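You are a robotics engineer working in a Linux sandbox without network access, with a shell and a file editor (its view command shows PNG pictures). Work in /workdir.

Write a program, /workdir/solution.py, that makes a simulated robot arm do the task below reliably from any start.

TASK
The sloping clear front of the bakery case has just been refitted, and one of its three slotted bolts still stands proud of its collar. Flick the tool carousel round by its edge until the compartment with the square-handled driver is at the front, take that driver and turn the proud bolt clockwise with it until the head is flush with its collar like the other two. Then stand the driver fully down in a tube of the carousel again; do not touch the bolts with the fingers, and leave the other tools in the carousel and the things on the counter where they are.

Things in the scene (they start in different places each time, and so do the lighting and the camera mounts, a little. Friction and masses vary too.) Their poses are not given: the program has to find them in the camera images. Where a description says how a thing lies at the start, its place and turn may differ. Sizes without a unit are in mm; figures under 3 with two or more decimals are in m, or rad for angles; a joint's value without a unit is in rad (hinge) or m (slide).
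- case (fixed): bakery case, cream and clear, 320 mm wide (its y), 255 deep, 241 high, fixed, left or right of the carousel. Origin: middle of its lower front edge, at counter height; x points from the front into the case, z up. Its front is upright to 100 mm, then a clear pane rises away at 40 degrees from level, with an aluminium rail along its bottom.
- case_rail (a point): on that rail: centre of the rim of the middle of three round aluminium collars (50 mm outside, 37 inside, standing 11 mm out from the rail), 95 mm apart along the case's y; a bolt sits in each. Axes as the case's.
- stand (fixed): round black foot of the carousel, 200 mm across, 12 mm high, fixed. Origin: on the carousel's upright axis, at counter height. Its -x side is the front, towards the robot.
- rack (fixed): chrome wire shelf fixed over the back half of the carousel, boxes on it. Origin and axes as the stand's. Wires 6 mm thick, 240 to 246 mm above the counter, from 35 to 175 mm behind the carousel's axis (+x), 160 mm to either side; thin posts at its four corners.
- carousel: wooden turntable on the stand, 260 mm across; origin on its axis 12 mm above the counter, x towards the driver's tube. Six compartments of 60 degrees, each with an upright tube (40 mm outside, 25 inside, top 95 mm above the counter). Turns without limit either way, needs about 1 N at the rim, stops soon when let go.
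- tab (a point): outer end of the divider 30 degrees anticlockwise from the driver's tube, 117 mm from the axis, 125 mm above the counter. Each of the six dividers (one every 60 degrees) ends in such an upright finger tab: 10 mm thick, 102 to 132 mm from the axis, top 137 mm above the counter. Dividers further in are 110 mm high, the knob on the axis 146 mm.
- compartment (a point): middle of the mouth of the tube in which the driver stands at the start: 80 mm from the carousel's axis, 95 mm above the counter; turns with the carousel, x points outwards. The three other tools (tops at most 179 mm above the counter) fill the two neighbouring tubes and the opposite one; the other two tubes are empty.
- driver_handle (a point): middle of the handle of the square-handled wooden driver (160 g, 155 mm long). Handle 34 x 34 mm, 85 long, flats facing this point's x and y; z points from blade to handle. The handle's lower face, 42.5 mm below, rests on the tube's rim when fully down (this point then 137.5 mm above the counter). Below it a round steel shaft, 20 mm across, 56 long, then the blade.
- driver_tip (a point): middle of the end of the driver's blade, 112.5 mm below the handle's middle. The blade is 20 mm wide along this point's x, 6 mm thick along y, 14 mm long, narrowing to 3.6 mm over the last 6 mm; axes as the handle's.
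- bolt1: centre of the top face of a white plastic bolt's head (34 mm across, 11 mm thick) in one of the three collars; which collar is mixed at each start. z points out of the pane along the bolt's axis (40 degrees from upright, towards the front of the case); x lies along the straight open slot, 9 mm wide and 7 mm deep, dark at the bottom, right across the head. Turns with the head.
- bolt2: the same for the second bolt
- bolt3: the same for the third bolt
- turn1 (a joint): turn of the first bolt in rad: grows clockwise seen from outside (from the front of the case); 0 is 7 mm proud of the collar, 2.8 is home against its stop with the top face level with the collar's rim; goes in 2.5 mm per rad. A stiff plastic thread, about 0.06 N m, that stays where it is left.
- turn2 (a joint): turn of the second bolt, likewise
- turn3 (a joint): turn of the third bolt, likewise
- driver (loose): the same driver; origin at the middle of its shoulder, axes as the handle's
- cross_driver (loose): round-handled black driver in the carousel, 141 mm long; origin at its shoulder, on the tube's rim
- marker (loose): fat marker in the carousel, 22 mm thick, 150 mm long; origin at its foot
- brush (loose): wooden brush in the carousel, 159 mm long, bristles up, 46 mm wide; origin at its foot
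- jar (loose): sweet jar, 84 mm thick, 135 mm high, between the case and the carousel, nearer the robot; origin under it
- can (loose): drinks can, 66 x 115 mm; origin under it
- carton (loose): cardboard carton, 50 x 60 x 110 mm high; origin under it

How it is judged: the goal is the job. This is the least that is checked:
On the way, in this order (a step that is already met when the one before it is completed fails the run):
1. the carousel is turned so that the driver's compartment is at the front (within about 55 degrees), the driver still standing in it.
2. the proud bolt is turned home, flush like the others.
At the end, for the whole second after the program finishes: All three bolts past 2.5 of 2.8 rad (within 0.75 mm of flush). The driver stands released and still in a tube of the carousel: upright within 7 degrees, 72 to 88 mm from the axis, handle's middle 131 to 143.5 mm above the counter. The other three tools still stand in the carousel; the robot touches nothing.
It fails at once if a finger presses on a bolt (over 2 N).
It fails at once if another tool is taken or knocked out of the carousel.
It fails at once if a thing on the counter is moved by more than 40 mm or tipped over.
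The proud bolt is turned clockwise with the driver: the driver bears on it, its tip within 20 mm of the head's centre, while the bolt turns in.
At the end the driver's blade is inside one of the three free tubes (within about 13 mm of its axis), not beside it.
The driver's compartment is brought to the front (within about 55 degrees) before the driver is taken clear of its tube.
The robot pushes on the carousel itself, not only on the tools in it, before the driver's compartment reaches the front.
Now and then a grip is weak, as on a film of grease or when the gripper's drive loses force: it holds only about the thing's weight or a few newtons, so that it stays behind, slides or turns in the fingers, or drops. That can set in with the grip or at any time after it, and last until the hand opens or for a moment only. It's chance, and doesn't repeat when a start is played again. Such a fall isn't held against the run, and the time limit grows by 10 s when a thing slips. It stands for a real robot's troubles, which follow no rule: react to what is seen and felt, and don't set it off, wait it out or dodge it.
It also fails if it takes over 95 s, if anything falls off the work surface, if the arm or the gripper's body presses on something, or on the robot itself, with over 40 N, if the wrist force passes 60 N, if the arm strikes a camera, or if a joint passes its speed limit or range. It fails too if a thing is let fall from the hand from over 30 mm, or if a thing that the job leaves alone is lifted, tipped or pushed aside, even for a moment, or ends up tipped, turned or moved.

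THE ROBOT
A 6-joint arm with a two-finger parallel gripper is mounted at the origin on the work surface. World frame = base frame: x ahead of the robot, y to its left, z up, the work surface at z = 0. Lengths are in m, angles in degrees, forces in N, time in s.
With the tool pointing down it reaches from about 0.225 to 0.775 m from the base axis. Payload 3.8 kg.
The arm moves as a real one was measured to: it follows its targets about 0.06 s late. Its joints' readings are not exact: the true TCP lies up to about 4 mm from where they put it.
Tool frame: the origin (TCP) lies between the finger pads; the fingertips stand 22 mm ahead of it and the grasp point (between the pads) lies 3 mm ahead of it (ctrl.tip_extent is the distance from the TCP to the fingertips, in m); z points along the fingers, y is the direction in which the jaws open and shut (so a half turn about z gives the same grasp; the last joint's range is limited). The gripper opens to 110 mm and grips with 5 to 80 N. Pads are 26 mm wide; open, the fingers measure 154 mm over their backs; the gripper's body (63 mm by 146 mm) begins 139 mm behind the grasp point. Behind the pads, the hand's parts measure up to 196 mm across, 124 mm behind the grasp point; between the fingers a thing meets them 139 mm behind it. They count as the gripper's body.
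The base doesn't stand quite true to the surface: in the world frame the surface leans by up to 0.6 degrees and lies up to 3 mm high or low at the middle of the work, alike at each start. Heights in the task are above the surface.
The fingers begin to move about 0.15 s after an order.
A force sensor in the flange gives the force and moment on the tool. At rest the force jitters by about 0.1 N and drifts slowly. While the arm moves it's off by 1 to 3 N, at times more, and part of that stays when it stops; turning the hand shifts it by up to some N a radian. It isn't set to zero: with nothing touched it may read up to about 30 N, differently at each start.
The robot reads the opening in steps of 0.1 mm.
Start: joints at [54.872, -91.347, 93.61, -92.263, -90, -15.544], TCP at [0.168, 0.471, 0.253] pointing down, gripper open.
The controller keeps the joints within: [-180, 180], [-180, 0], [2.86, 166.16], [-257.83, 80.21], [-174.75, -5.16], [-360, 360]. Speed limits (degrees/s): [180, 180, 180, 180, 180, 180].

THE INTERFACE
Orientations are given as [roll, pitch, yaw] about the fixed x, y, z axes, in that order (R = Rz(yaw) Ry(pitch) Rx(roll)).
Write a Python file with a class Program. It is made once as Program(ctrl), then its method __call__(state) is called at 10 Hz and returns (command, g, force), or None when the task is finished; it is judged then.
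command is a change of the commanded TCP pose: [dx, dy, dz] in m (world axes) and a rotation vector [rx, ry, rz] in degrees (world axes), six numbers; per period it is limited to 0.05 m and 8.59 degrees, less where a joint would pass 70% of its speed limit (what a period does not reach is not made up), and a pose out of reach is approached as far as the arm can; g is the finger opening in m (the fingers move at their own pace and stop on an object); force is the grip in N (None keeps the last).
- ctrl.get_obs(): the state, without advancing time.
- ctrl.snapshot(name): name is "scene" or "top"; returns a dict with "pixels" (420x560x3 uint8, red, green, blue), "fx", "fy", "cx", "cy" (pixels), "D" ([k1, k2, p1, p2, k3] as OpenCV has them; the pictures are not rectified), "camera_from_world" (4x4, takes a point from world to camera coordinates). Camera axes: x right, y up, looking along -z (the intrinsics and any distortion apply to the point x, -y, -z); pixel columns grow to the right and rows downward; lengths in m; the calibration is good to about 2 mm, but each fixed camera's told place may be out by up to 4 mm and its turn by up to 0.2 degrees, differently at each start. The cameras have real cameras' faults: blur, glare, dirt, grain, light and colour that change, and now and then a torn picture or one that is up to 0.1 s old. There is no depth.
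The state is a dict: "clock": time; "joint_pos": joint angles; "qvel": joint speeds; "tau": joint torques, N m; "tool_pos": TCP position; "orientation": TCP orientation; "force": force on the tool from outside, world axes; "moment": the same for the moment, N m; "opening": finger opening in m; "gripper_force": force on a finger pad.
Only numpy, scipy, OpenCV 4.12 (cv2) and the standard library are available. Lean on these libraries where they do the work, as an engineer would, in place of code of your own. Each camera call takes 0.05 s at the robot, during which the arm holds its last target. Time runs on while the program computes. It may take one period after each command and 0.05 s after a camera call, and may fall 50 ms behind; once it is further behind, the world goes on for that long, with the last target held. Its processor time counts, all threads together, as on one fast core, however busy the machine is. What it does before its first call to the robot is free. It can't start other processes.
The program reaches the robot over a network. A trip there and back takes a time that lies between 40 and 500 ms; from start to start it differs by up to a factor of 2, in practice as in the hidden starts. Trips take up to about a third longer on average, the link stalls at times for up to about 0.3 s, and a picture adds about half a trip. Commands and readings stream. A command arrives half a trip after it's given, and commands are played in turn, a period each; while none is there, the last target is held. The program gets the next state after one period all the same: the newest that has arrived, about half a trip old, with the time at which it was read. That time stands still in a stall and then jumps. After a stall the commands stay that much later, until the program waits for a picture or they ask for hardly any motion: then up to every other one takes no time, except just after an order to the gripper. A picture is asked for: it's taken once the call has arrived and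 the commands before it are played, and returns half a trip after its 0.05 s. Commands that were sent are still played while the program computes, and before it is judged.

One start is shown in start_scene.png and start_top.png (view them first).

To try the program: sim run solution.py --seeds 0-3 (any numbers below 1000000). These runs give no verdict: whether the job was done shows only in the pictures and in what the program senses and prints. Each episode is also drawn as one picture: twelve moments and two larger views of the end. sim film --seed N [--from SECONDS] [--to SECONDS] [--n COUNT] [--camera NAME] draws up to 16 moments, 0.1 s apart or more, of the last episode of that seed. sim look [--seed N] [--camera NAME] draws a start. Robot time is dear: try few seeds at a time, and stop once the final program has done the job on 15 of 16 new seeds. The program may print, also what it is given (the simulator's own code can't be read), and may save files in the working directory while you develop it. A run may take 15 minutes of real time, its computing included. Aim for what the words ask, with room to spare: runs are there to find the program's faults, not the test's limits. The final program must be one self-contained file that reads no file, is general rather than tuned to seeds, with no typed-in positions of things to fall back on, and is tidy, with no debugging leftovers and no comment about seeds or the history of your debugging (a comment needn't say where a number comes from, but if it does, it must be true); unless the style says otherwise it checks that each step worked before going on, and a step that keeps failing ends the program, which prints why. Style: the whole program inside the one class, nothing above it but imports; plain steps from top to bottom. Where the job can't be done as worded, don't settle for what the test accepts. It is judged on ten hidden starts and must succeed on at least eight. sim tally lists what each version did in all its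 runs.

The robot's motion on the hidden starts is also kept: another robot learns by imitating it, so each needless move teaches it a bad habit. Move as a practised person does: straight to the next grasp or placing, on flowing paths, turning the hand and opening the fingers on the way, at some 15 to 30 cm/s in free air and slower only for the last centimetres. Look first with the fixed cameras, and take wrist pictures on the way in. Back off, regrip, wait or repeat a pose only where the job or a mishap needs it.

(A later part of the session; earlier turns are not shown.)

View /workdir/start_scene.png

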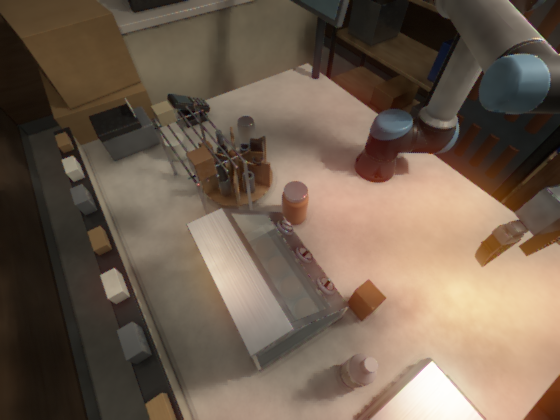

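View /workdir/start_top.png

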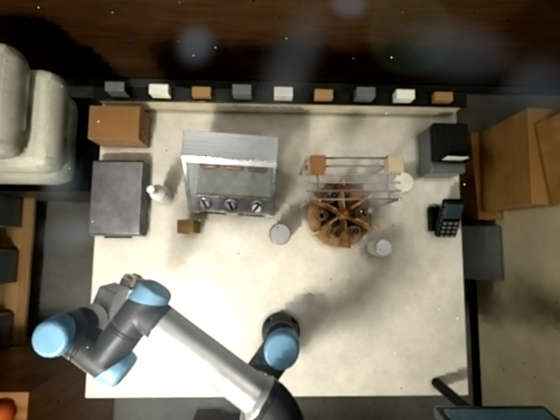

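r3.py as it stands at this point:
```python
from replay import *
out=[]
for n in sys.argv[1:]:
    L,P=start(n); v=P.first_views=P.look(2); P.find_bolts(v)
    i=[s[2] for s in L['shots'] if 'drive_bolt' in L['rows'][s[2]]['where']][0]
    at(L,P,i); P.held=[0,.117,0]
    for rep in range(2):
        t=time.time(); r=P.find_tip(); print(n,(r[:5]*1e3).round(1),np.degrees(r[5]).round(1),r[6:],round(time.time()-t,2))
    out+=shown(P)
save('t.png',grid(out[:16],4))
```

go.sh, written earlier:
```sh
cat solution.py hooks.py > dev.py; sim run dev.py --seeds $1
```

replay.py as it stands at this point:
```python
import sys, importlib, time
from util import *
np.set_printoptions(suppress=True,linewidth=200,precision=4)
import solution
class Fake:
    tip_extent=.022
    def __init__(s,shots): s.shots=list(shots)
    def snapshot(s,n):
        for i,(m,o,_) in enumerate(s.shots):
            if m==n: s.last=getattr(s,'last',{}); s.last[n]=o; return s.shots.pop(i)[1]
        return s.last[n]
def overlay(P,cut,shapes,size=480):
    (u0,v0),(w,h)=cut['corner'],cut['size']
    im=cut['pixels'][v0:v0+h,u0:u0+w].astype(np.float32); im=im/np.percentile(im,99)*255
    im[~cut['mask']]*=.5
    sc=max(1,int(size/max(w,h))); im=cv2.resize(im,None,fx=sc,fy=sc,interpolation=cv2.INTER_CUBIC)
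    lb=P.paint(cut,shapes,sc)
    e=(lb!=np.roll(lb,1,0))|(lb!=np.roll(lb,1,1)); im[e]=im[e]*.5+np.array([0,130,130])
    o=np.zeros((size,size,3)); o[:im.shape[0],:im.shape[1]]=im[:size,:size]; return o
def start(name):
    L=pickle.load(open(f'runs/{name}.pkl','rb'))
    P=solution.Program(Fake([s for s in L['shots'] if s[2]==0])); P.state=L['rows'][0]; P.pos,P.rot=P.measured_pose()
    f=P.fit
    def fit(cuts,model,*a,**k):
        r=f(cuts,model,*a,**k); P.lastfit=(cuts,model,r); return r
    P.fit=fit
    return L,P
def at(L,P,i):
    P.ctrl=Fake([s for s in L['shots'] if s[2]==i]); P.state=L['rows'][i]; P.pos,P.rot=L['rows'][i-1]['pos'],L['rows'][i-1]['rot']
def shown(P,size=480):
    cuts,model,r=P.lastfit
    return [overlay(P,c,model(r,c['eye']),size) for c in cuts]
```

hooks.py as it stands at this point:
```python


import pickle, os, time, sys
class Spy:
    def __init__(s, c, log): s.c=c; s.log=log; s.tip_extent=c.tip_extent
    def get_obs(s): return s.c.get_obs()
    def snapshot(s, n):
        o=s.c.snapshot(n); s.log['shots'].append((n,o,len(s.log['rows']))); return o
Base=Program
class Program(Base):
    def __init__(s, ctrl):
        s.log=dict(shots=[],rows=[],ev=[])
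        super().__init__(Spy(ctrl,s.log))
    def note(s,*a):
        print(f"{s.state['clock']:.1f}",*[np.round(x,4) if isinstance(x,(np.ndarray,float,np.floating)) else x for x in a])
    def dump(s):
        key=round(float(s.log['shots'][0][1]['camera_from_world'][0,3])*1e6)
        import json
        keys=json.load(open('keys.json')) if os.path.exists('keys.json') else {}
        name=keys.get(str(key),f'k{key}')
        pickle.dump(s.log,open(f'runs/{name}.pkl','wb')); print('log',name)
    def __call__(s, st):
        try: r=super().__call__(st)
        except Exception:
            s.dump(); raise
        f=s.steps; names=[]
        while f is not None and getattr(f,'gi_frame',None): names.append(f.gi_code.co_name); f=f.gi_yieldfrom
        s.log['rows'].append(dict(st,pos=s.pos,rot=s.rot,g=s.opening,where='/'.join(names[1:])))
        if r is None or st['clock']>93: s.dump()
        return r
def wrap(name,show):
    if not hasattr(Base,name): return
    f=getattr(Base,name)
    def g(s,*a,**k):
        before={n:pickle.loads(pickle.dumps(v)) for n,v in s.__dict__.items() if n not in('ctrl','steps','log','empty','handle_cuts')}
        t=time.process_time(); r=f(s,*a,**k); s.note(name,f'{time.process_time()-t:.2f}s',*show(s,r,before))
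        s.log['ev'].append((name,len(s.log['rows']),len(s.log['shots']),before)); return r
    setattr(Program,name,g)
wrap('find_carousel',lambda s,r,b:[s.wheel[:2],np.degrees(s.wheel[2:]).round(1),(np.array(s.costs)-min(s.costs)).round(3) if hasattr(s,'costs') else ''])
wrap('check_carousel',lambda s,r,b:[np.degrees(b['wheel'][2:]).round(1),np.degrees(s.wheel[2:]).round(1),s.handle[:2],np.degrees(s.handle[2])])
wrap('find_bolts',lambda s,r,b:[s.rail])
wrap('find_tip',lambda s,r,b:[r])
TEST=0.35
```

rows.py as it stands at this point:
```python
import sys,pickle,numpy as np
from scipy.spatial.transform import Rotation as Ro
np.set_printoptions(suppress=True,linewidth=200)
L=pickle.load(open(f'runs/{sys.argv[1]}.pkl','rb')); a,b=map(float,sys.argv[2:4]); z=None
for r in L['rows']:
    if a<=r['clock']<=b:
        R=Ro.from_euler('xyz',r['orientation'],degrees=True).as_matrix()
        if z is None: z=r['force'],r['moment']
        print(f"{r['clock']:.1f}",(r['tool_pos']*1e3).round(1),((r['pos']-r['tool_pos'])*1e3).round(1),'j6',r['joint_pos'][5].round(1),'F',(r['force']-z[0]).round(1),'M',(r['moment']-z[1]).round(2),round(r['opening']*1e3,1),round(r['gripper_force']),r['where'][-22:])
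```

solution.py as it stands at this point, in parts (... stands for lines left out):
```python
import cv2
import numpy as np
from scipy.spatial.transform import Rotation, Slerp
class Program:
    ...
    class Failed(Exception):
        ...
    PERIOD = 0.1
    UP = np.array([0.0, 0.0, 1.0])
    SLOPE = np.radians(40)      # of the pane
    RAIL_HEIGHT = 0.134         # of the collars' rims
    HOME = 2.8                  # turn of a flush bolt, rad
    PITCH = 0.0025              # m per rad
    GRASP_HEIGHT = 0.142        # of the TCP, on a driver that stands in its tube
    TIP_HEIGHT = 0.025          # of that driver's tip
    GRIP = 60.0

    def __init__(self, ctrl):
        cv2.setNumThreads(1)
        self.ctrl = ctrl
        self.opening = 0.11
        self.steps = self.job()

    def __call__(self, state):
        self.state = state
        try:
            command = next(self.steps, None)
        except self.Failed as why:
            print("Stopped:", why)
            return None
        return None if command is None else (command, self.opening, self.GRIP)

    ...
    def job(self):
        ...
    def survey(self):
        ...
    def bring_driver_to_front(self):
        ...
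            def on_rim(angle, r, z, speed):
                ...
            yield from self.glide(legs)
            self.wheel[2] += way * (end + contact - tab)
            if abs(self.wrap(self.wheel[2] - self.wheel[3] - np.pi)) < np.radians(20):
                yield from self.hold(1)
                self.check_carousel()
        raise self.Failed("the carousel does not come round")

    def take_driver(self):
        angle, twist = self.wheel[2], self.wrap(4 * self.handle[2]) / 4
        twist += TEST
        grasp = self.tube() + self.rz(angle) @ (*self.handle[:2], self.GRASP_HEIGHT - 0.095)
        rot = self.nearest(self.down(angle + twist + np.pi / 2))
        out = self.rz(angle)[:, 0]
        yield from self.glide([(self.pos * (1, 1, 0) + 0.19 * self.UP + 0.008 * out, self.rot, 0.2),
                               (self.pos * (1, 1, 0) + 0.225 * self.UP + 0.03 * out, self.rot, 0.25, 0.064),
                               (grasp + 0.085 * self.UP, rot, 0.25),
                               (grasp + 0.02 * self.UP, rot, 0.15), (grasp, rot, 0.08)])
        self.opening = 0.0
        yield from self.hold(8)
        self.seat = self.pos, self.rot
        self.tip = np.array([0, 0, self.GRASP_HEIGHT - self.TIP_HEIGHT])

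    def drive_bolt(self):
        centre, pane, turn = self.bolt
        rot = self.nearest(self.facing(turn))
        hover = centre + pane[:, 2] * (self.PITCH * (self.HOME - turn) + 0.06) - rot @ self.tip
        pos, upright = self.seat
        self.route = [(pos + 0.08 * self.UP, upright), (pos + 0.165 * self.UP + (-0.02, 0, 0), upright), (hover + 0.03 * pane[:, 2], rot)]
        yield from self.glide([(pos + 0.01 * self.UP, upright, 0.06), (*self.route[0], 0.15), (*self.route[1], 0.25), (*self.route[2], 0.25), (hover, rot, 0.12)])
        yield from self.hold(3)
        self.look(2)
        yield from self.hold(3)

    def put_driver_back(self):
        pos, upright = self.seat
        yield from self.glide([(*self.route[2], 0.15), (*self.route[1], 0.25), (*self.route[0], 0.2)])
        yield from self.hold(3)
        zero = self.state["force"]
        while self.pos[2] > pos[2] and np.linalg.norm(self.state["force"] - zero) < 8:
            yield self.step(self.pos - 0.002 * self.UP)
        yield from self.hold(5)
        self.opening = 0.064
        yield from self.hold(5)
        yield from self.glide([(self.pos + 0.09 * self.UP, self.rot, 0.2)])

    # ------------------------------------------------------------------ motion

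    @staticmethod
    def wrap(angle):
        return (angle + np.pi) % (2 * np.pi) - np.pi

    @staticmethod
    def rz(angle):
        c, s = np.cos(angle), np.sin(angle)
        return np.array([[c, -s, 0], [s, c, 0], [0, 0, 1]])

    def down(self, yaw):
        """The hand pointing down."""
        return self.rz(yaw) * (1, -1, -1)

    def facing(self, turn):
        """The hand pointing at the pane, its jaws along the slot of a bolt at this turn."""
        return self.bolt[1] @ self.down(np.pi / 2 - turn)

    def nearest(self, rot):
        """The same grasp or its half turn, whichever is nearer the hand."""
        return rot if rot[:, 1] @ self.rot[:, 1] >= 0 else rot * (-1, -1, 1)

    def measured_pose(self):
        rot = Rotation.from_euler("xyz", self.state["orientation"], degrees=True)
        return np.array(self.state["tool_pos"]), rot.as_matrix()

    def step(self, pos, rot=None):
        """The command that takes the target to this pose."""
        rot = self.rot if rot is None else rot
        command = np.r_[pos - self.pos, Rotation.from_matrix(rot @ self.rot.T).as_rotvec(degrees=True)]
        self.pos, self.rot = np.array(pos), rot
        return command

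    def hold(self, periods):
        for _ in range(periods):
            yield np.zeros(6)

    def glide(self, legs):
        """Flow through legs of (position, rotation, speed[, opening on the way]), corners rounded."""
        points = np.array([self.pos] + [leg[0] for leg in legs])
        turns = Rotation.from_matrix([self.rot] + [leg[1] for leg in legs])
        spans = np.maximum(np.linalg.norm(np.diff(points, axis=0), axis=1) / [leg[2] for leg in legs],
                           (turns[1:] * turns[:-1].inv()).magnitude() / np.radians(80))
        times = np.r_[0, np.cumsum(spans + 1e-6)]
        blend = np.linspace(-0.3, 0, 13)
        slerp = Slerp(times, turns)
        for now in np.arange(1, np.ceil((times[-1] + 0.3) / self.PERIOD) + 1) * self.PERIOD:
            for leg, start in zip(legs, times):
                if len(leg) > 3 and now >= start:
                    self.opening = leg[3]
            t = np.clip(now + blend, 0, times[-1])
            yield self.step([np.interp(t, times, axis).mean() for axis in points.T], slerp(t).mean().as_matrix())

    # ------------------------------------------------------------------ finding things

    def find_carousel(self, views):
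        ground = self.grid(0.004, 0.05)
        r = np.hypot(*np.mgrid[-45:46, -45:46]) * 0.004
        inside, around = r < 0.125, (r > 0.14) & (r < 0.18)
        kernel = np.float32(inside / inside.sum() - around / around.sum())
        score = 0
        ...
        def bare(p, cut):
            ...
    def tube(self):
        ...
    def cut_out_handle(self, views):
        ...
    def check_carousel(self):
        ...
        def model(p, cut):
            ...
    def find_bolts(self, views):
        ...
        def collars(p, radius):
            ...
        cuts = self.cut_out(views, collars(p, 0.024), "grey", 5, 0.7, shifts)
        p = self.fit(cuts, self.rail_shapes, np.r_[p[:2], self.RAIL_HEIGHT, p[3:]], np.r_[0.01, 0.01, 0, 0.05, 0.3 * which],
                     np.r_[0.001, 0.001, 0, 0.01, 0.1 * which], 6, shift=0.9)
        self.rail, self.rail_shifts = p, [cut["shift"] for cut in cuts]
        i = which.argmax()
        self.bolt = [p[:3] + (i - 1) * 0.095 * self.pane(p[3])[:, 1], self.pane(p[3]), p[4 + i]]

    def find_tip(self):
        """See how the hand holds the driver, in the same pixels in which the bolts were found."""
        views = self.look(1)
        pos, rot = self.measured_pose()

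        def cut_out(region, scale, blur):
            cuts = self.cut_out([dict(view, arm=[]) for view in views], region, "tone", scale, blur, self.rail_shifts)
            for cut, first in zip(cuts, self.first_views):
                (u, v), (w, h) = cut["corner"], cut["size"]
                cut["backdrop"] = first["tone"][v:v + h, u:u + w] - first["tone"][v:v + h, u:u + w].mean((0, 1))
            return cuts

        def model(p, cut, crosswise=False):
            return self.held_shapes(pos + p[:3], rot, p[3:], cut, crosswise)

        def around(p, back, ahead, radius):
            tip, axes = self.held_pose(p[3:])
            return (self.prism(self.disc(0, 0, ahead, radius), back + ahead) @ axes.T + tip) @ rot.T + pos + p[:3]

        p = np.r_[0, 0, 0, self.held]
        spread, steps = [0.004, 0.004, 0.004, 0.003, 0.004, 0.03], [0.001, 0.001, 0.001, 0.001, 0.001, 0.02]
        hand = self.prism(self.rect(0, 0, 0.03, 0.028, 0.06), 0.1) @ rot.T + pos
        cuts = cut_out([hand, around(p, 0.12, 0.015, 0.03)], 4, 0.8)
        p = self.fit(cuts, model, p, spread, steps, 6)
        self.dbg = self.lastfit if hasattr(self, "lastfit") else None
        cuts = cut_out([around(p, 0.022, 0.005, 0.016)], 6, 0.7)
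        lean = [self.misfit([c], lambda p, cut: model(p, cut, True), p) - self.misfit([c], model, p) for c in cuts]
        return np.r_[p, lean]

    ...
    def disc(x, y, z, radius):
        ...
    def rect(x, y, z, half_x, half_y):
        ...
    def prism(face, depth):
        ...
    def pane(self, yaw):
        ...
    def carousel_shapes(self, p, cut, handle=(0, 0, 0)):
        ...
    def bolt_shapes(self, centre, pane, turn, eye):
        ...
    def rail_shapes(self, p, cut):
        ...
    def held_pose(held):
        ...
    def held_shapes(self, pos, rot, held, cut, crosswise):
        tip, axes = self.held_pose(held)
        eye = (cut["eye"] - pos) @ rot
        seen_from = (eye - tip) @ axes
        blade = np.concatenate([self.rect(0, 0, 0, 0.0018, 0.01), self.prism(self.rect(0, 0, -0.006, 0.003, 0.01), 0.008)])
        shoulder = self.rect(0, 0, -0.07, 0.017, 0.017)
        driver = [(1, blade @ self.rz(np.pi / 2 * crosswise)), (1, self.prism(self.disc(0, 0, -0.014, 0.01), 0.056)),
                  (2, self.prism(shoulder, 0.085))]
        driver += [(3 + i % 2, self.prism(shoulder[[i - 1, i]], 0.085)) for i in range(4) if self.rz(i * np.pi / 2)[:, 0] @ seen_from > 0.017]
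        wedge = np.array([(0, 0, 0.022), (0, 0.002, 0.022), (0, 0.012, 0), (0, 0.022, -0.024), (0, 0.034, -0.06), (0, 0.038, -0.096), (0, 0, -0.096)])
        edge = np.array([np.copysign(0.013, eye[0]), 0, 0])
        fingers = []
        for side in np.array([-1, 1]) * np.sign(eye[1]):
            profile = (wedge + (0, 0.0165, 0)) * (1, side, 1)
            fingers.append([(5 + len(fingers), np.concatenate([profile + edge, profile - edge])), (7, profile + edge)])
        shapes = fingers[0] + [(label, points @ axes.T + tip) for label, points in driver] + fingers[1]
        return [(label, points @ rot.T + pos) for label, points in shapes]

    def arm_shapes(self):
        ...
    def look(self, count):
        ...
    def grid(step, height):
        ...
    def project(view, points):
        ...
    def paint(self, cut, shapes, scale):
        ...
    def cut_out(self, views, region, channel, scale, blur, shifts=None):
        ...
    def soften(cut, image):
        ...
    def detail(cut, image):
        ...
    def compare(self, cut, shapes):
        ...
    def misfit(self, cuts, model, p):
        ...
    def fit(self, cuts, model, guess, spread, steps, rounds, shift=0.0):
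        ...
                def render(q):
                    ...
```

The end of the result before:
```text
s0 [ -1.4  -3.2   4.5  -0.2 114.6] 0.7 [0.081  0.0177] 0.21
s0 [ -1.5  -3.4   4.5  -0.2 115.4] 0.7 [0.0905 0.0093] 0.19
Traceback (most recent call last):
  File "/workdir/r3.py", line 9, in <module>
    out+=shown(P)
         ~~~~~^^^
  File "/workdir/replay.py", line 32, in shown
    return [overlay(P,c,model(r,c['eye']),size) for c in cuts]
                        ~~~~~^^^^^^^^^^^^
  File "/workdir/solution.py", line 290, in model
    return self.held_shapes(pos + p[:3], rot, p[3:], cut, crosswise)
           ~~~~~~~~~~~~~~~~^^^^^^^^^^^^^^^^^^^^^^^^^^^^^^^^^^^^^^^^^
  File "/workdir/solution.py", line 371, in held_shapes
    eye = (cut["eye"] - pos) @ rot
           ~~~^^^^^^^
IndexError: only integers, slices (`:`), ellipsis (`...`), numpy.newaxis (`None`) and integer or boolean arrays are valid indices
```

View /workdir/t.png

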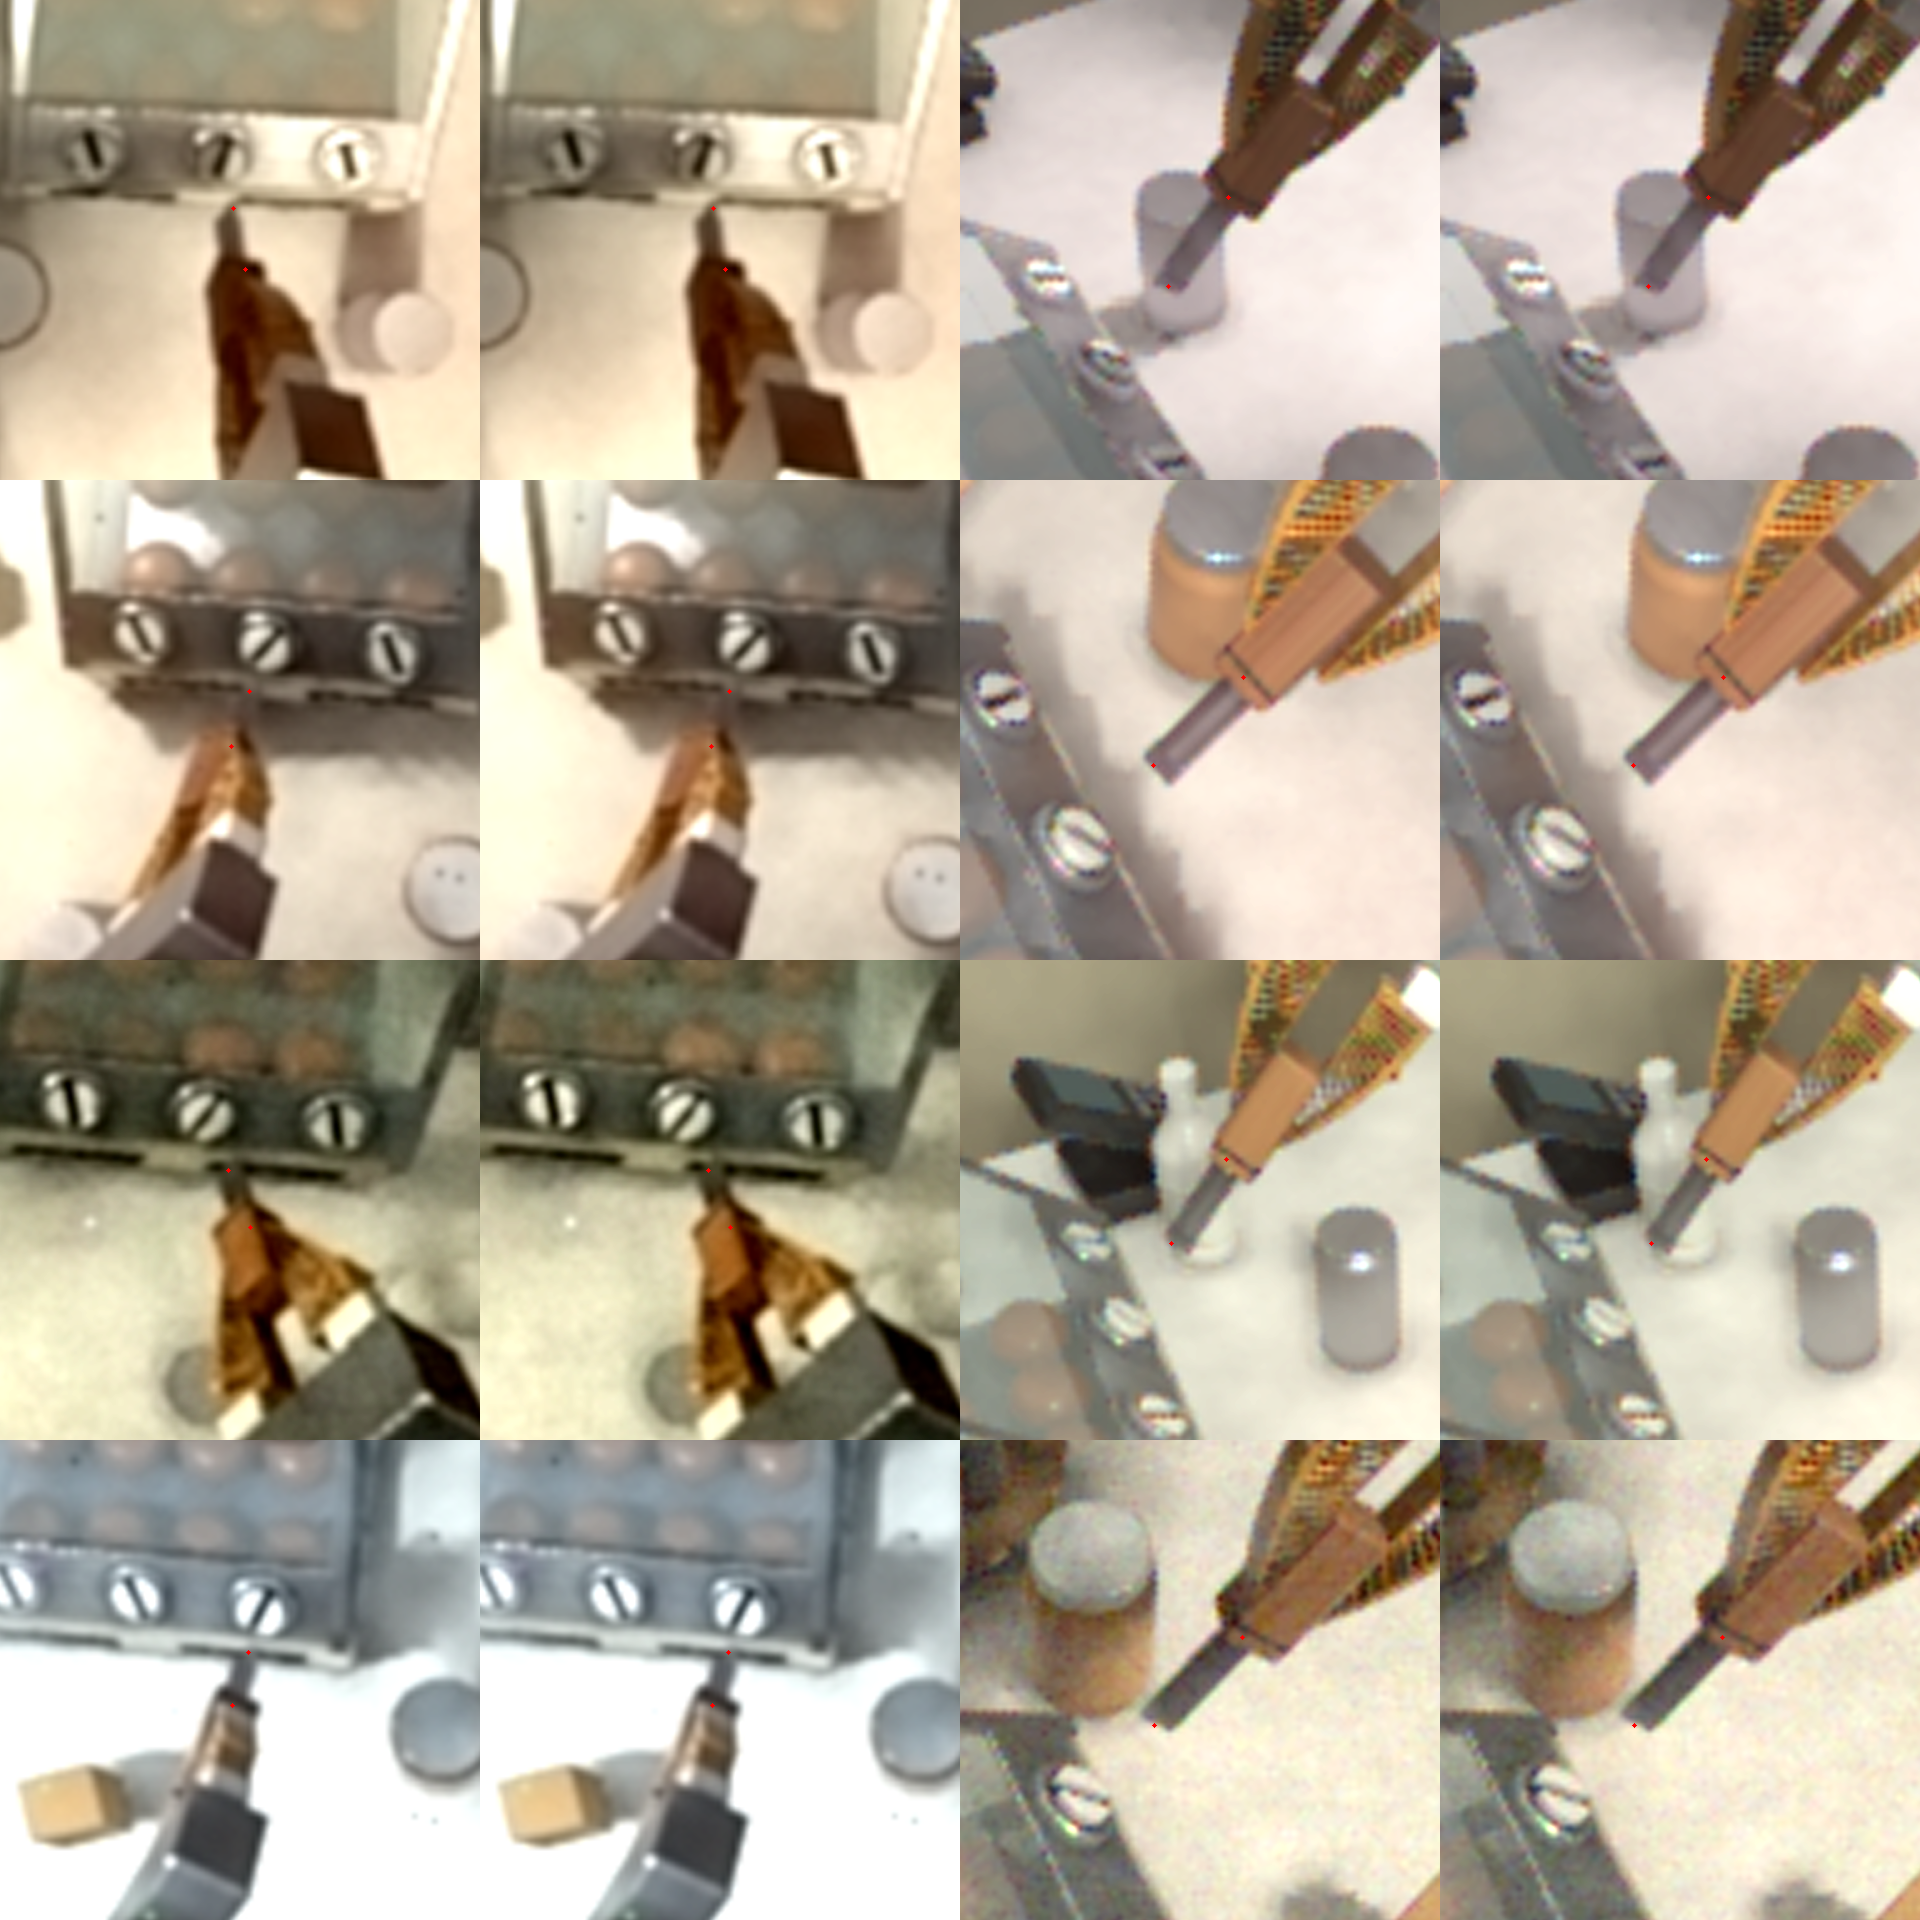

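```bash
cd /workdir; sed -i "s/model(r,c\['eye'\])/model(r,c)/" replay.py; python3 r3.py s0 s1 s2 s3 s4 s5
```

View /workdir/t.png

```text
s0 [ -1.4  -3.2   4.5  -0.2 114.6] 0.7 [0.081  0.0177] 0.14
s0 [ -1.5  -3.4   4.5  -0.2 115.4] 0.7 [0.0905 0.0093] 0.15
s1 [ -0.1   1.   -0.7  -0.2 114.8] 0.9 [0.1191 0.0964] 0.17
s1 [ -0.8   1.5   1.1   0.1 116.4] 0.2 [0.1194 0.055 ] 0.16
s2 [ -7.1   0.1   3.4   1.5 122.6] -2.6 [0.241  0.0328] 0.19
s2 [ -6.9   0.    3.    1.5 122.3] -2.5 [0.247  0.0514] 0.15
s3 [  4.8  -1.1  -8.3   0.  108.4] 2.0 [0.0315 0.0991] 0.17
s3 [  4.1  -1.1  -9.   -0.1 109. ] 1.6 [0.0272 0.1149] 0.17
s4 [ -5.6  -4.5   0.2  -5.3 117. ] 3.5 [0.04   0.1865] 0.15
s4 [ -5.5  -5.3  -0.6  -5.9 116.6] 3.3 [0.0472 0.2016] 0.14
s5 [ -3.4  -1.1   0.8   0.8 116.2] -0.0 [0.0971 0.067 ] 0.16
s5 [ -2.6  -0.9   0.3   0.7 115.2] 0.1 [0.0782 0.0781] 0.16
```

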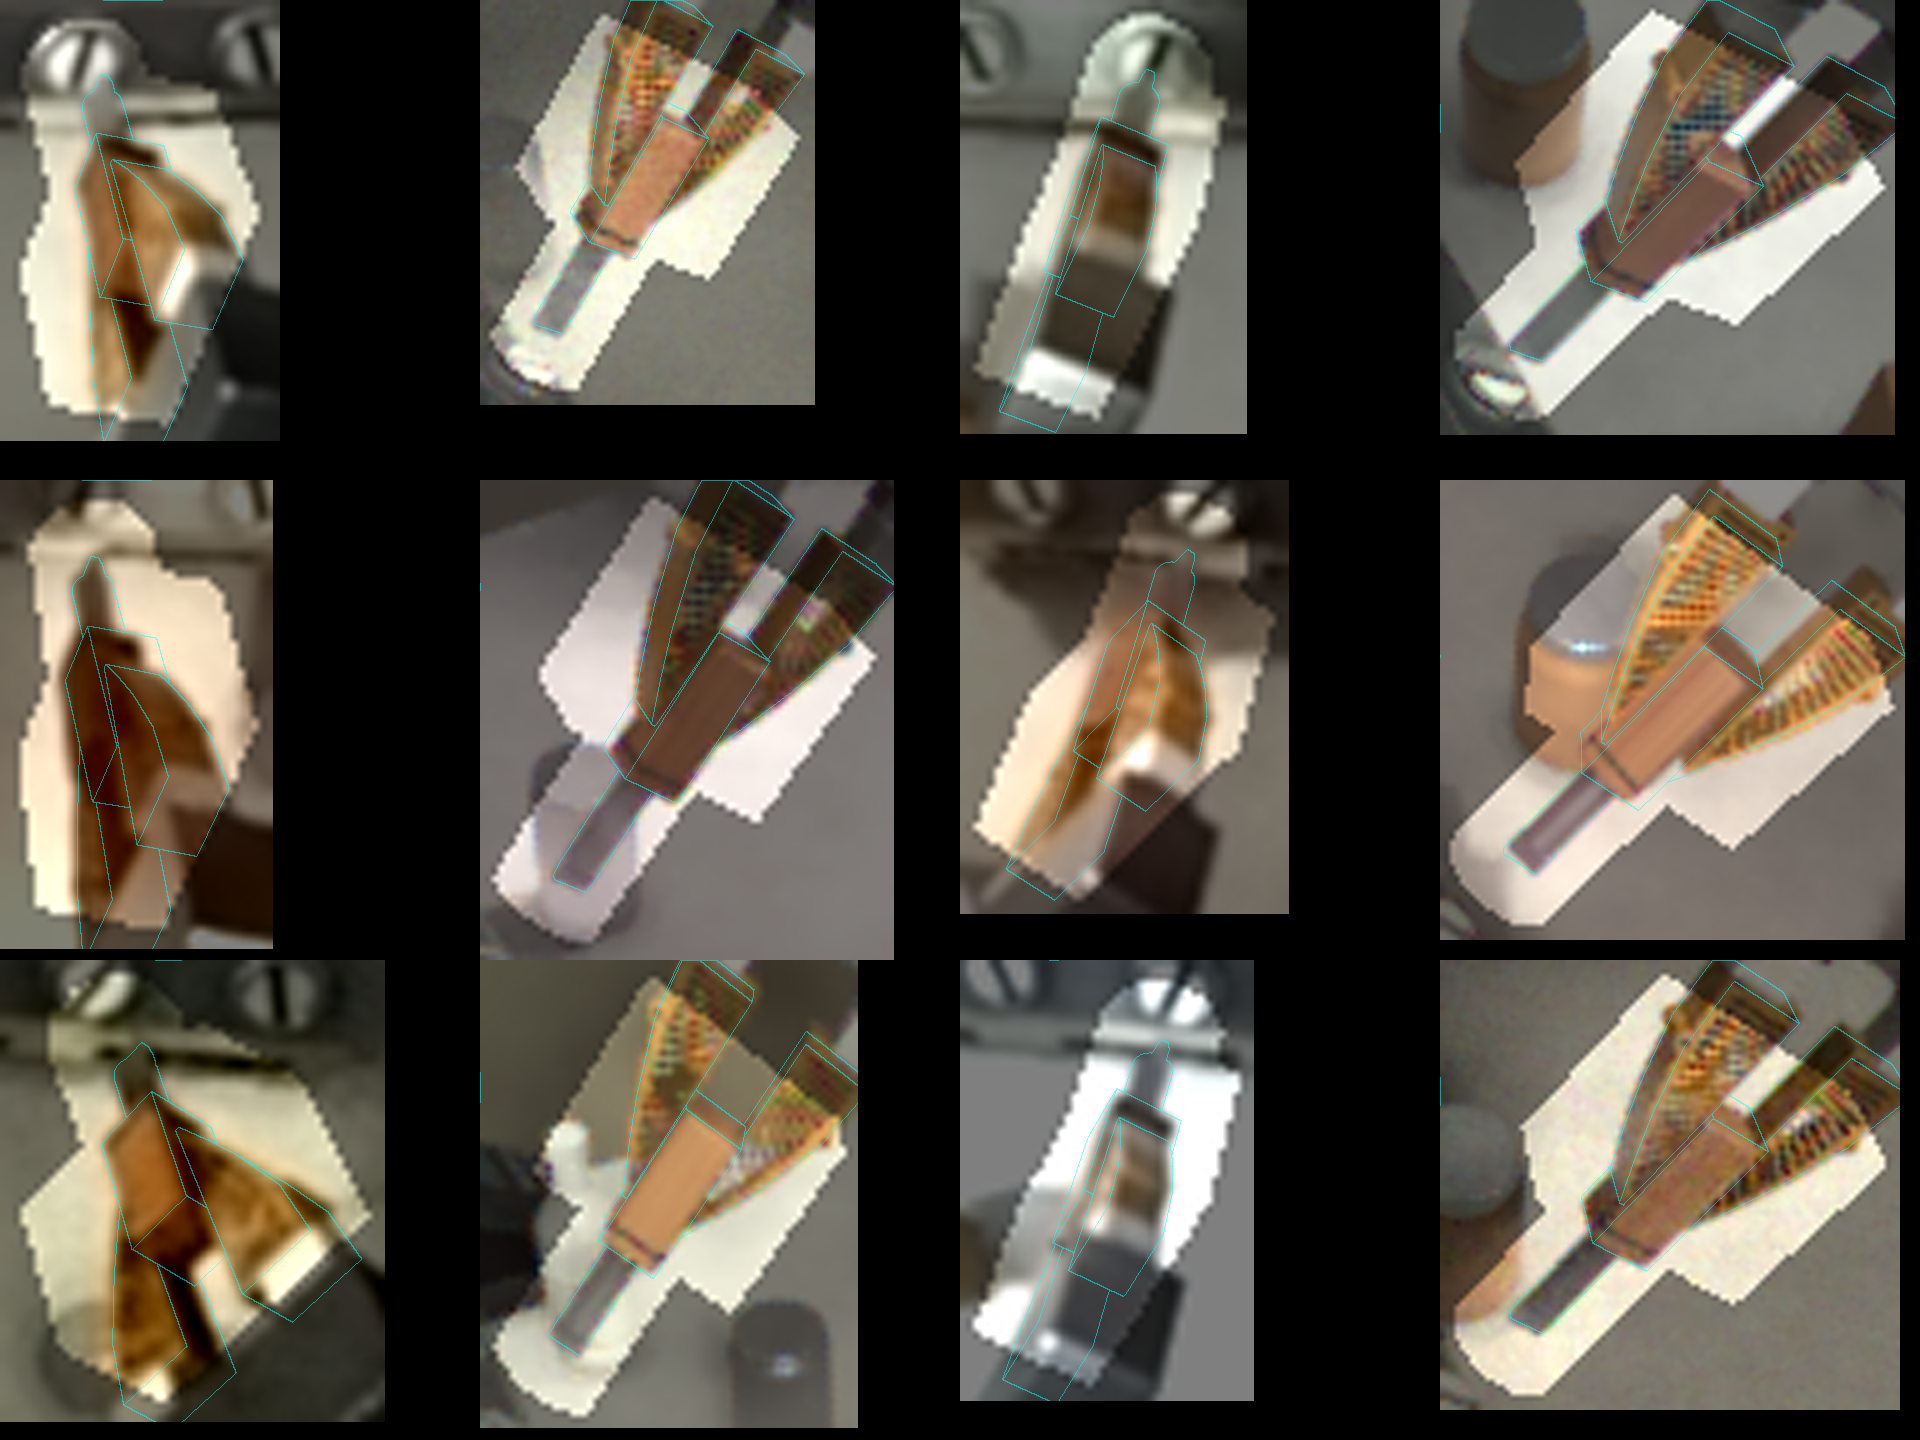

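```bash
cd /workdir; python3 - <<'E'
s=open('solution.py').read()
def rep(a,b,n=1):
    global s
    assert s.count(a)>=1,a
    s=s.replace(a,b)
def between(a,b,new):
    global s
    i=s.index(a); j=s.index(b,i); s=s[:i]+new+s[j:]
rep('''    GRIP = 60.0
''','''    FIRM, LIGHT = 70.0, 12.0    # grips, N
''')
rep('self.opening = 0.11','self.opening, self.grip = 0.11, self.LIGHT')
rep('self.opening, self.GRIP','self.opening, self.grip')
between('    def take_driver','    # ------------------------------------------------------------------ motion','''    def take_driver(self):
        angle, twist = self.wheel[2], self.wrap(4 * self.handle[2]) / 4
        out = self.rz(angle)[:, 0]
        grasp = self.tube() + self.rz(angle) @ (*self.handle[:2], self.GRASP_HEIGHT - 0.095)
        rot = self.nearest(self.down(angle + twist + np.pi / 2))
        yield from self.glide([(self.pos * (1, 1, 0) + 0.19 * self.UP + 0.008 * out, self.rot, 0.2),
                               (self.pos * (1, 1, 0) + 0.225 * self.UP + 0.03 * out, self.rot, 0.25, 0.062),
                               (grasp + 0.085 * self.UP, rot, 0.25),
                               (grasp + 0.02 * self.UP, rot, 0.15), (grasp, rot, 0.1)])
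        self.opening, self.grip = 0.0, self.FIRM
        yield from self.hold(5)
        self.seat = self.pos, self.rot
        self.held = np.array([0, self.GRASP_HEIGHT - self.TIP_HEIGHT, 0])
        self.first_held = None

    def drive_bolt(self):
        pos, upright = self.seat
        normal = self.bolt[1][:, 2]
        self.hand_error = np.zeros(3)
        self.spin = 0 if self.facing(self.bolt[2])[:, 1] @ upright[:, 1] > 0 else np.pi
        self.route = [(pos + 0.08 * self.UP, upright), (pos + 0.165 * self.UP + (-0.02, 0, 0), upright), self.at_bolt(0.075)]
        yield from self.glide([(pos + 0.01 * self.UP, upright, 0.08), (*self.route[0], 0.15), (*self.route[1], 0.25),
                               (*self.route[2], 0.27), (*self.at_bolt(0.055), 0.15)])
        yield from self.hold(2)
        self.find_tip(self.look(1))
        self.first_held = self.held
        yield from self.find_slot()
        yield from self.turn_home()
        yield from self.glide([(self.pos + 0.01 * normal, self.rot, 0.06), (self.pos + 0.06 * normal, self.rot, 0.15)])
        yield from self.hold(2)
        views = self.look(1)
        self.find_tip(views)
        self.check_bolt(views)

    def find_slot(self):
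        """Feel the blade down to the floor of the slot."""
        normal, across = self.bolt[1][:, 2], self.facing(self.bolt[2])[:, 0]
        head, rot = self.at_bolt(0)
        yield from self.glide([(head + 0.015 * normal, rot, 0.15), (head + 0.004 * normal, rot, 0.06)])
        yield from self.hold(2)
        self.free = self.state
        top = 0
        for i, aside in enumerate([0, 0.0035, -0.0035, 0.007, -0.007]):
            if i:
                yield from self.glide([(self.pos + 0.002 * normal, rot, 0.03), (head + aside * across + (0.002 - top) * normal, rot, 0.03)])
            touched = yield from self.press(head + aside * across - 0.013 * normal, 0.0014)
            depth = (head - self.pos) @ normal
            self.note("slot", aside, depth, touched)
            if touched and depth > top + 0.0035:
                return
            top = top if i else depth
        raise self.Failed("the blade does not find the slot")

    def turn_home(self):
        """Turn clockwise, following the thread and giving way to side forces, until the stop is felt."""
        normal, turn = self.bolt[1][:, 2], self.bolt[2]
        tip = self.pos + self.rot @ self.held_pose(self.held)[0] + 0.0005 * normal
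        torques, speed = [], 0.0
        while turn < self.HOME + 0.55:
            moment = self.state["moment"] - self.free["moment"]
            side = np.cross(normal, moment) / self.LEVER
            push = (self.state["force"] - self.free["force"]) @ normal
            turned = self.state["joint_pos"][5]
            torques.append((turned, moment @ normal))
            if turn > self.HOME - 0.3:
                angles, values = np.array(torques[:-3][-12:]).T
                extra = torques[-1][1] - np.polyval(np.polyfit(angles, values, 1), turned)
                if extra > 0.15:
                    break
            load = np.linalg.norm(side)
            speed = min(speed + 0.3, np.clip(2 * (self.HOME + 0.15 - turn), 0.25, 0.95) / max(1, load / 8))
            turn += speed * self.PERIOD
            tip = tip + side * min(0.00005, 0.0008 / (load + 1e-6)) + normal * (0.00002 * max(0, push - 6) - self.PITCH * speed * self.PERIOD)
            self.note("turn", round(turn, 2), (side @ self.facing(turn)).round(1), round(push, 1), round(moment @ normal, 3), ((tip - self.bolt[0] + self.hand_error) @ self.bolt[1] * 1000).round(1))
            yield self.step(*self.holding(tip, self.facing(turn + self.spin)))
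        yield self.step(*self.holding(tip, self.facing(turn - 0.08 + self.spin)))
        yield self.step(*self.holding(tip, self.facing(turn - 0.16 + self.spin)))

    def put_driver_back(self):
        pos, upright = self.seat
        yield from self.glide([(self.pos + 0.02 * self.bolt[1][:, 2], self.rot, 0.2), (*self.route[1], 0.27),
                               (pos + 0.1 * self.UP, upright, 0.2), (pos + 0.076 * self.UP, upright, 0.1)])
        yield from self.hold(2)
        self.free = self.state
        touched = yield from self.press(pos + 0.05 * self.UP, 0.002)
        self.note("tube", touched, self.pos - pos)
        self.grip = self.LIGHT
        yield from self.glide([(pos + 0.008 * self.UP, upright, 0.08)])
        touched = yield from self.press(pos - 0.008 * self.UP, 0.0014)
        self.note("seat", touched, self.pos - pos)
        self.opening = 0.062
        yield from self.hold(4)
        yield from self.glide([(self.pos + 0.09 * self.UP, self.rot, 0.2)])

''')
rep('''    def nearest(''','''    def holding(self, tip, axes):
        """The hand's pose that puts the driver's tip here and its axes so."""
        tip_in_hand, axes_in_hand = self.held_pose(self.held)
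        rot = axes @ axes_in_hand.T
        return tip - rot @ tip_in_hand, rot

    def at_bolt(self, gap):
        """The hand's pose that holds the blade in line with the slot, this far above the head."""
        centre, pane, turn = self.bolt
        tip = centre - self.hand_error + pane[:, 2] * (self.PITCH * (self.HOME - turn) + gap)
        return self.holding(tip, self.facing(turn + self.spin))

    def nearest(''')
rep('''    def glide(''','''    def press(self, goal, lead):
        """Creep to the goal, or until something resists. The target stays within lead of the hand, which limits the force."""
        start = self.pos
        length = np.linalg.norm(goal - start)
        way = (goal - start) / length
        for _ in range(80):
            gone = (self.state["tool_pos"] - start) @ way
            if (self.free["force"] - self.state["force"]) @ way > 6:
                yield self.step(start + gone * way)
                return True
            if gone > length - 0.0005:
                return False
            sent = (self.pos - start) @ way
            yield self.step(start + way * min(sent + lead / 2, gone + lead, length))
        return True

    def glide(''')
rep('''    FIRM,''','''    LEVER = 0.36                # from the force sensor to the tip of the held driver
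    FIRM,''')
rep('''    def find_tip(self):
        """See how the hand holds the driver, in the same pixels in which the bolts were found."""
        views = self.look(1)
''','''    def check_bolt(self, views):
        """Measure the turn of the bolt again."""
        centre, pane, _ = self.bolt

        def model(p, cut):
            return self.bolt_shapes(centre, pane, p[0], cut["eye"])

        cuts = self.cut_out(views, [self.disc(0, 0, 0, 0.025) @ pane.T + centre], "grey", 5, 0.7, self.rail_shifts)
        p = min(([turn] for turn in np.linspace(0, self.HOME, 15)), key=lambda p: self.misfit(cuts, model, p))
        self.bolt[2] = self.fit(cuts, model, p, [0.3], [0.1], 3)[0]

    def find_tip(self, views):
        """See how the hand holds the driver, in the same pixels in which the bolts were found."""
''')
rep('''        self.dbg = self.lastfit if hasattr(self, "lastfit") else None
''','''        self.hand_error, self.held = p[:3], p[3:]
''')
rep('''        shapes = fingers[0] + [(label, points @ axes.T + tip) for label, points in driver] + fingers[1]
''','''        shapes = fingers[0] + [(label, points @ axes.T + tip) for label, points in driver] + fingers[1]
        shapes += [(8, self.prism(self.rect(0, y, -0.096, 0.014, 0.016), 0.04)) for y in (-0.043, 0.043)]
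        shapes += [(9, self.prism(self.rect(0, 0, -0.136, 0.0315, 0.073), 0.075))]
''')
rep('''    def hold(''','''    def note(self, *a):
        pass

    def hold(''')
open('solution.py','w').write(s)
h=open('hooks.py').read().replace("'handle_cuts')","'handle_cuts','first_views')").replace("TEST=0.35\n","wrap('check_bolt',lambda s,r,b:[s.bolt[2]])\n")
h=h.replace("lambda s,r,b:[r])","lambda s,r,b:[(s.hand_error*1e3).round(1),(s.held[:2]*1e3).round(1),np.degrees(s.held[2]).round(1),r if r is None else np.round(r,2)[-2:] if np.ndim(r) else r,'open',round(s.state['opening']*1e3,1)])")
h=h.replace("import pickle, os","np.set_printoptions(suppress=True,linewidth=200)\nimport pickle, os")
open('hooks.py','w').write(h)
E
sh go.sh 0-1
```

```text
seed 0: ran (22.18 s, 1.93 s of it while the program computed)
  peaks (forces smoothed over 0.04 s; joint_speed as a share of its limit): {'wrist_N': 34.59, 'joint_speed': 0.56}
  printed:
    0.0 find_carousel 1.10s [0.4872 0.2685] [36.3 -5.3] [0.    0.076 0.067 0.09  0.062 0.075]
    0.0 find_bolts 0.90s [ 0.5176 -0.1578  0.134   0.0495  2.8     0.2517  2.8   ]
    7.0 check_carousel 0.39s [170.2  -5.3] [172.8  -5.3] [-0.0008 -0.0001] -48.2492
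    13.4 find_tip 0.18s [-3.4 -4.5  3.6] [ -2.5 118.7] 1.3 [-0.   -0.01] open 31.4
    15.0 slot 0 -0.004 True
    16.2 slot 0.0035 -0.0038 True
    17.6 slot -0.0035 -0.0037 True
    19.2 slot 0.007 -0.0035 True
    20.8 slot -0.007 -0.0035 True
    Stopped: the blade does not find the slot
    log s0
seed 1: ran (29.92 s, 0.9 s of it while the program computed)
  peaks (forces smoothed over 0.04 s; joint_speed as a share of its limit): {'wrist_N': 25.94, 'joint_speed': 0.54}
  printed:
    0.0 find_carousel 0.54s [ 0.533  -0.2667] [324.   5.] [0.103 0.064 0.083 0.079 0.11  0.   ]
    0.0 find_bolts 0.59s [ 0.5669  0.1953  0.134  -0.0177  2.8     0.4315  2.8   ]
    7.6 check_carousel 0.18s [189.5   5. ] [187.5   5. ] [0.0006 0.0017] 30.1003
    13.8 find_tip 0.17s [-1.2  0.9 -0.4] [ -0.6 116.4] 1.0 [0.14 0.11] open 32.5
    16.7 slot 0 0.0046 True
    16.7 turn 0.46 [-4.4 -5.3 -0. ] 21.9 -0.007 [-0.3 -0.1  2.1]
    16.8 turn 0.52 [-3.4 -3.1 -0. ] 12.5 0.012 [-0.6 -0.1  2.1]
    16.9 turn 0.61 [0.2 0.1 0. ] 0.1 0.027 [-0.5 -0.1  1.9]
    17.0 turn 0.71 [-0.1  0.   0. ] 0.9 0.005 [-0.5 -0.1  1.6]
    17.1 turn 0.8 [-0.4  0.2 -0. ] 2.1 0.056 [-0.6 -0.2  1.4]
    17.2 turn 0.9 [-0.2  0.6  0. ] 1.7 0.036 [-0.5 -0.2  1.1]
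    17.3 turn 0.99 [-0.   0.9 -0. ] 1.4 0.016 [-0.5 -0.2  0.9]
    17.4 turn 1.09 [ 0.3  1.2 -0. ] 0.3 0.004 [-0.5 -0.3  0.7]
    17.5 turn 1.18 [0.6 1.4 0. ] 1.5 0.005 [-0.4 -0.3  0.4]
    17.6 turn 1.28 [ 0.7  1.5 -0. ] 0.7 -0.008 [-0.4 -0.4  0.2]
    17.7 turn 1.37 [0.8 1.7 0. ] 1.4 -0.013 [-0.3 -0.5 -0. ]
    17.8 turn 1.47 [ 0.9  1.7 -0. ] 1.5 -0.012 [-0.3 -0.6 -0.3]
    17.9 turn 1.56 [ 1.   1.9 -0. ] 1.1 -0.027 [-0.2 -0.6 -0.5]
    18.0 turn 1.66 [1.1 2.  0. ] 0.9 -0.033 [-0.2 -0.7 -0.8]
    18.1 turn 1.75 [ 1.1  2.  -0. ] 1.2 -0.025 [-0.1 -0.9 -1. ]
    18.2 turn 1.85 [1.2 2.  0. ] 1.9 -0.028 [-0.1 -1.  -1.2]
    18.3 turn 1.94 [1.3 2.  0. ] 1.7 -0.032 [-0.1 -1.1 -1.5]
    18.4 turn 2.04 [ 1.3  2.1 -0. ] 2.3 -0.018 [-0.1 -1.2 -1.7]
    18.5 turn 2.13 [ 1.4  2.1 -0. ] 2.8 -0.006 [-0.1 -1.3 -1.9]
    18.6 turn 2.23 [ 1.4  2.2 -0. ] 2.9 -0.002 [-0.1 -1.5 -2.2]
    18.7 turn 2.32 [ 1.5  2.1 -0. ] 2.5 0.024 [-0.1 -1.6 -2.4]
    18.8 turn 2.42 [1.5 2.1 0. ] 3.3 0.028 [-0.1 -1.7 -2.7]
    18.9 turn 2.51 [1.5 2.1 0. ] 3.8 0.034 [-0.2 -1.8 -2.9]
    19.0 turn 2.6 [1.5 2.1 0. ] 2.9 0.077 [-0.2 -2.  -3.1]
    19.1 turn 2.67 [1.5 2.1 0. ] 3.3 0.087 [-0.3 -2.1 -3.3]
    19.2 turn 2.73 [ 1.4  2.  -0. ] 3.9 0.097 [-0.3 -2.2 -3.4]
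    19.3 turn 2.77 [ 1.3  1.9 -0. ] 2.9 0.119 [-0.4 -2.3 -3.5]
    19.4 turn 2.81 [1.1 1.7 0. ] 2.9 0.129 [-0.4 -2.4 -3.6]
    19.5 turn 2.84 [ 1.   1.5 -0. ] 3.0 0.142 [-0.5 -2.4 -3.7]
    19.6 turn 2.86 [ 0.9  1.3 -0. ] 2.8 0.159 [-0.6 -2.5 -3.8]
    19.7 turn 2.89 [ 0.8  1.1 -0. ] 3.9 0.149 [-0.6 -2.5 -3.8]
    19.8 turn 2.91 [0.6 1.  0. ] 2.8 0.149 [-0.6 -2.6 -3.9]
    19.9 turn 2.94 [ 0.5  0.9 -0. ] 2.6 0.154 [-0.7 -2.6 -4. ]
    20.0 turn 2.96 [ 0.5  0.8 -0. ] 3.0 0.17 [-0.7 -2.6 -4. ]
    20.1 turn 2.99 [0.5 1.  0. ] 4.2 0.169 [-0.8 -2.7 -4.1]
    20.2 turn 3.01 [ 0.5  1.4 -0. ] 5.0 0.196 [-0.8 -2.7 -4.1]
    20.3 turn 3.04 [ 0.5  1.5 -0. ] 5.5 0.271 [-0.9 -2.7 -4.2]
    21.7 find_tip 0.16s [-1.   1.5  0.7] [ -1. 117.] 0.2 [0.16 0.22] open 32.5
    21.7 check_bolt 0.02s 2.7963
    26.2 tube True [-0.      0.      0.0696]
    27.4 seat True [-0.      0.      0.0115]
    log s1
seed 0 drawn, picture: /workdir/pics/film_22_0.png
seed 1 drawn, picture: /workdir/pics/film_22_1.png
2 run
```

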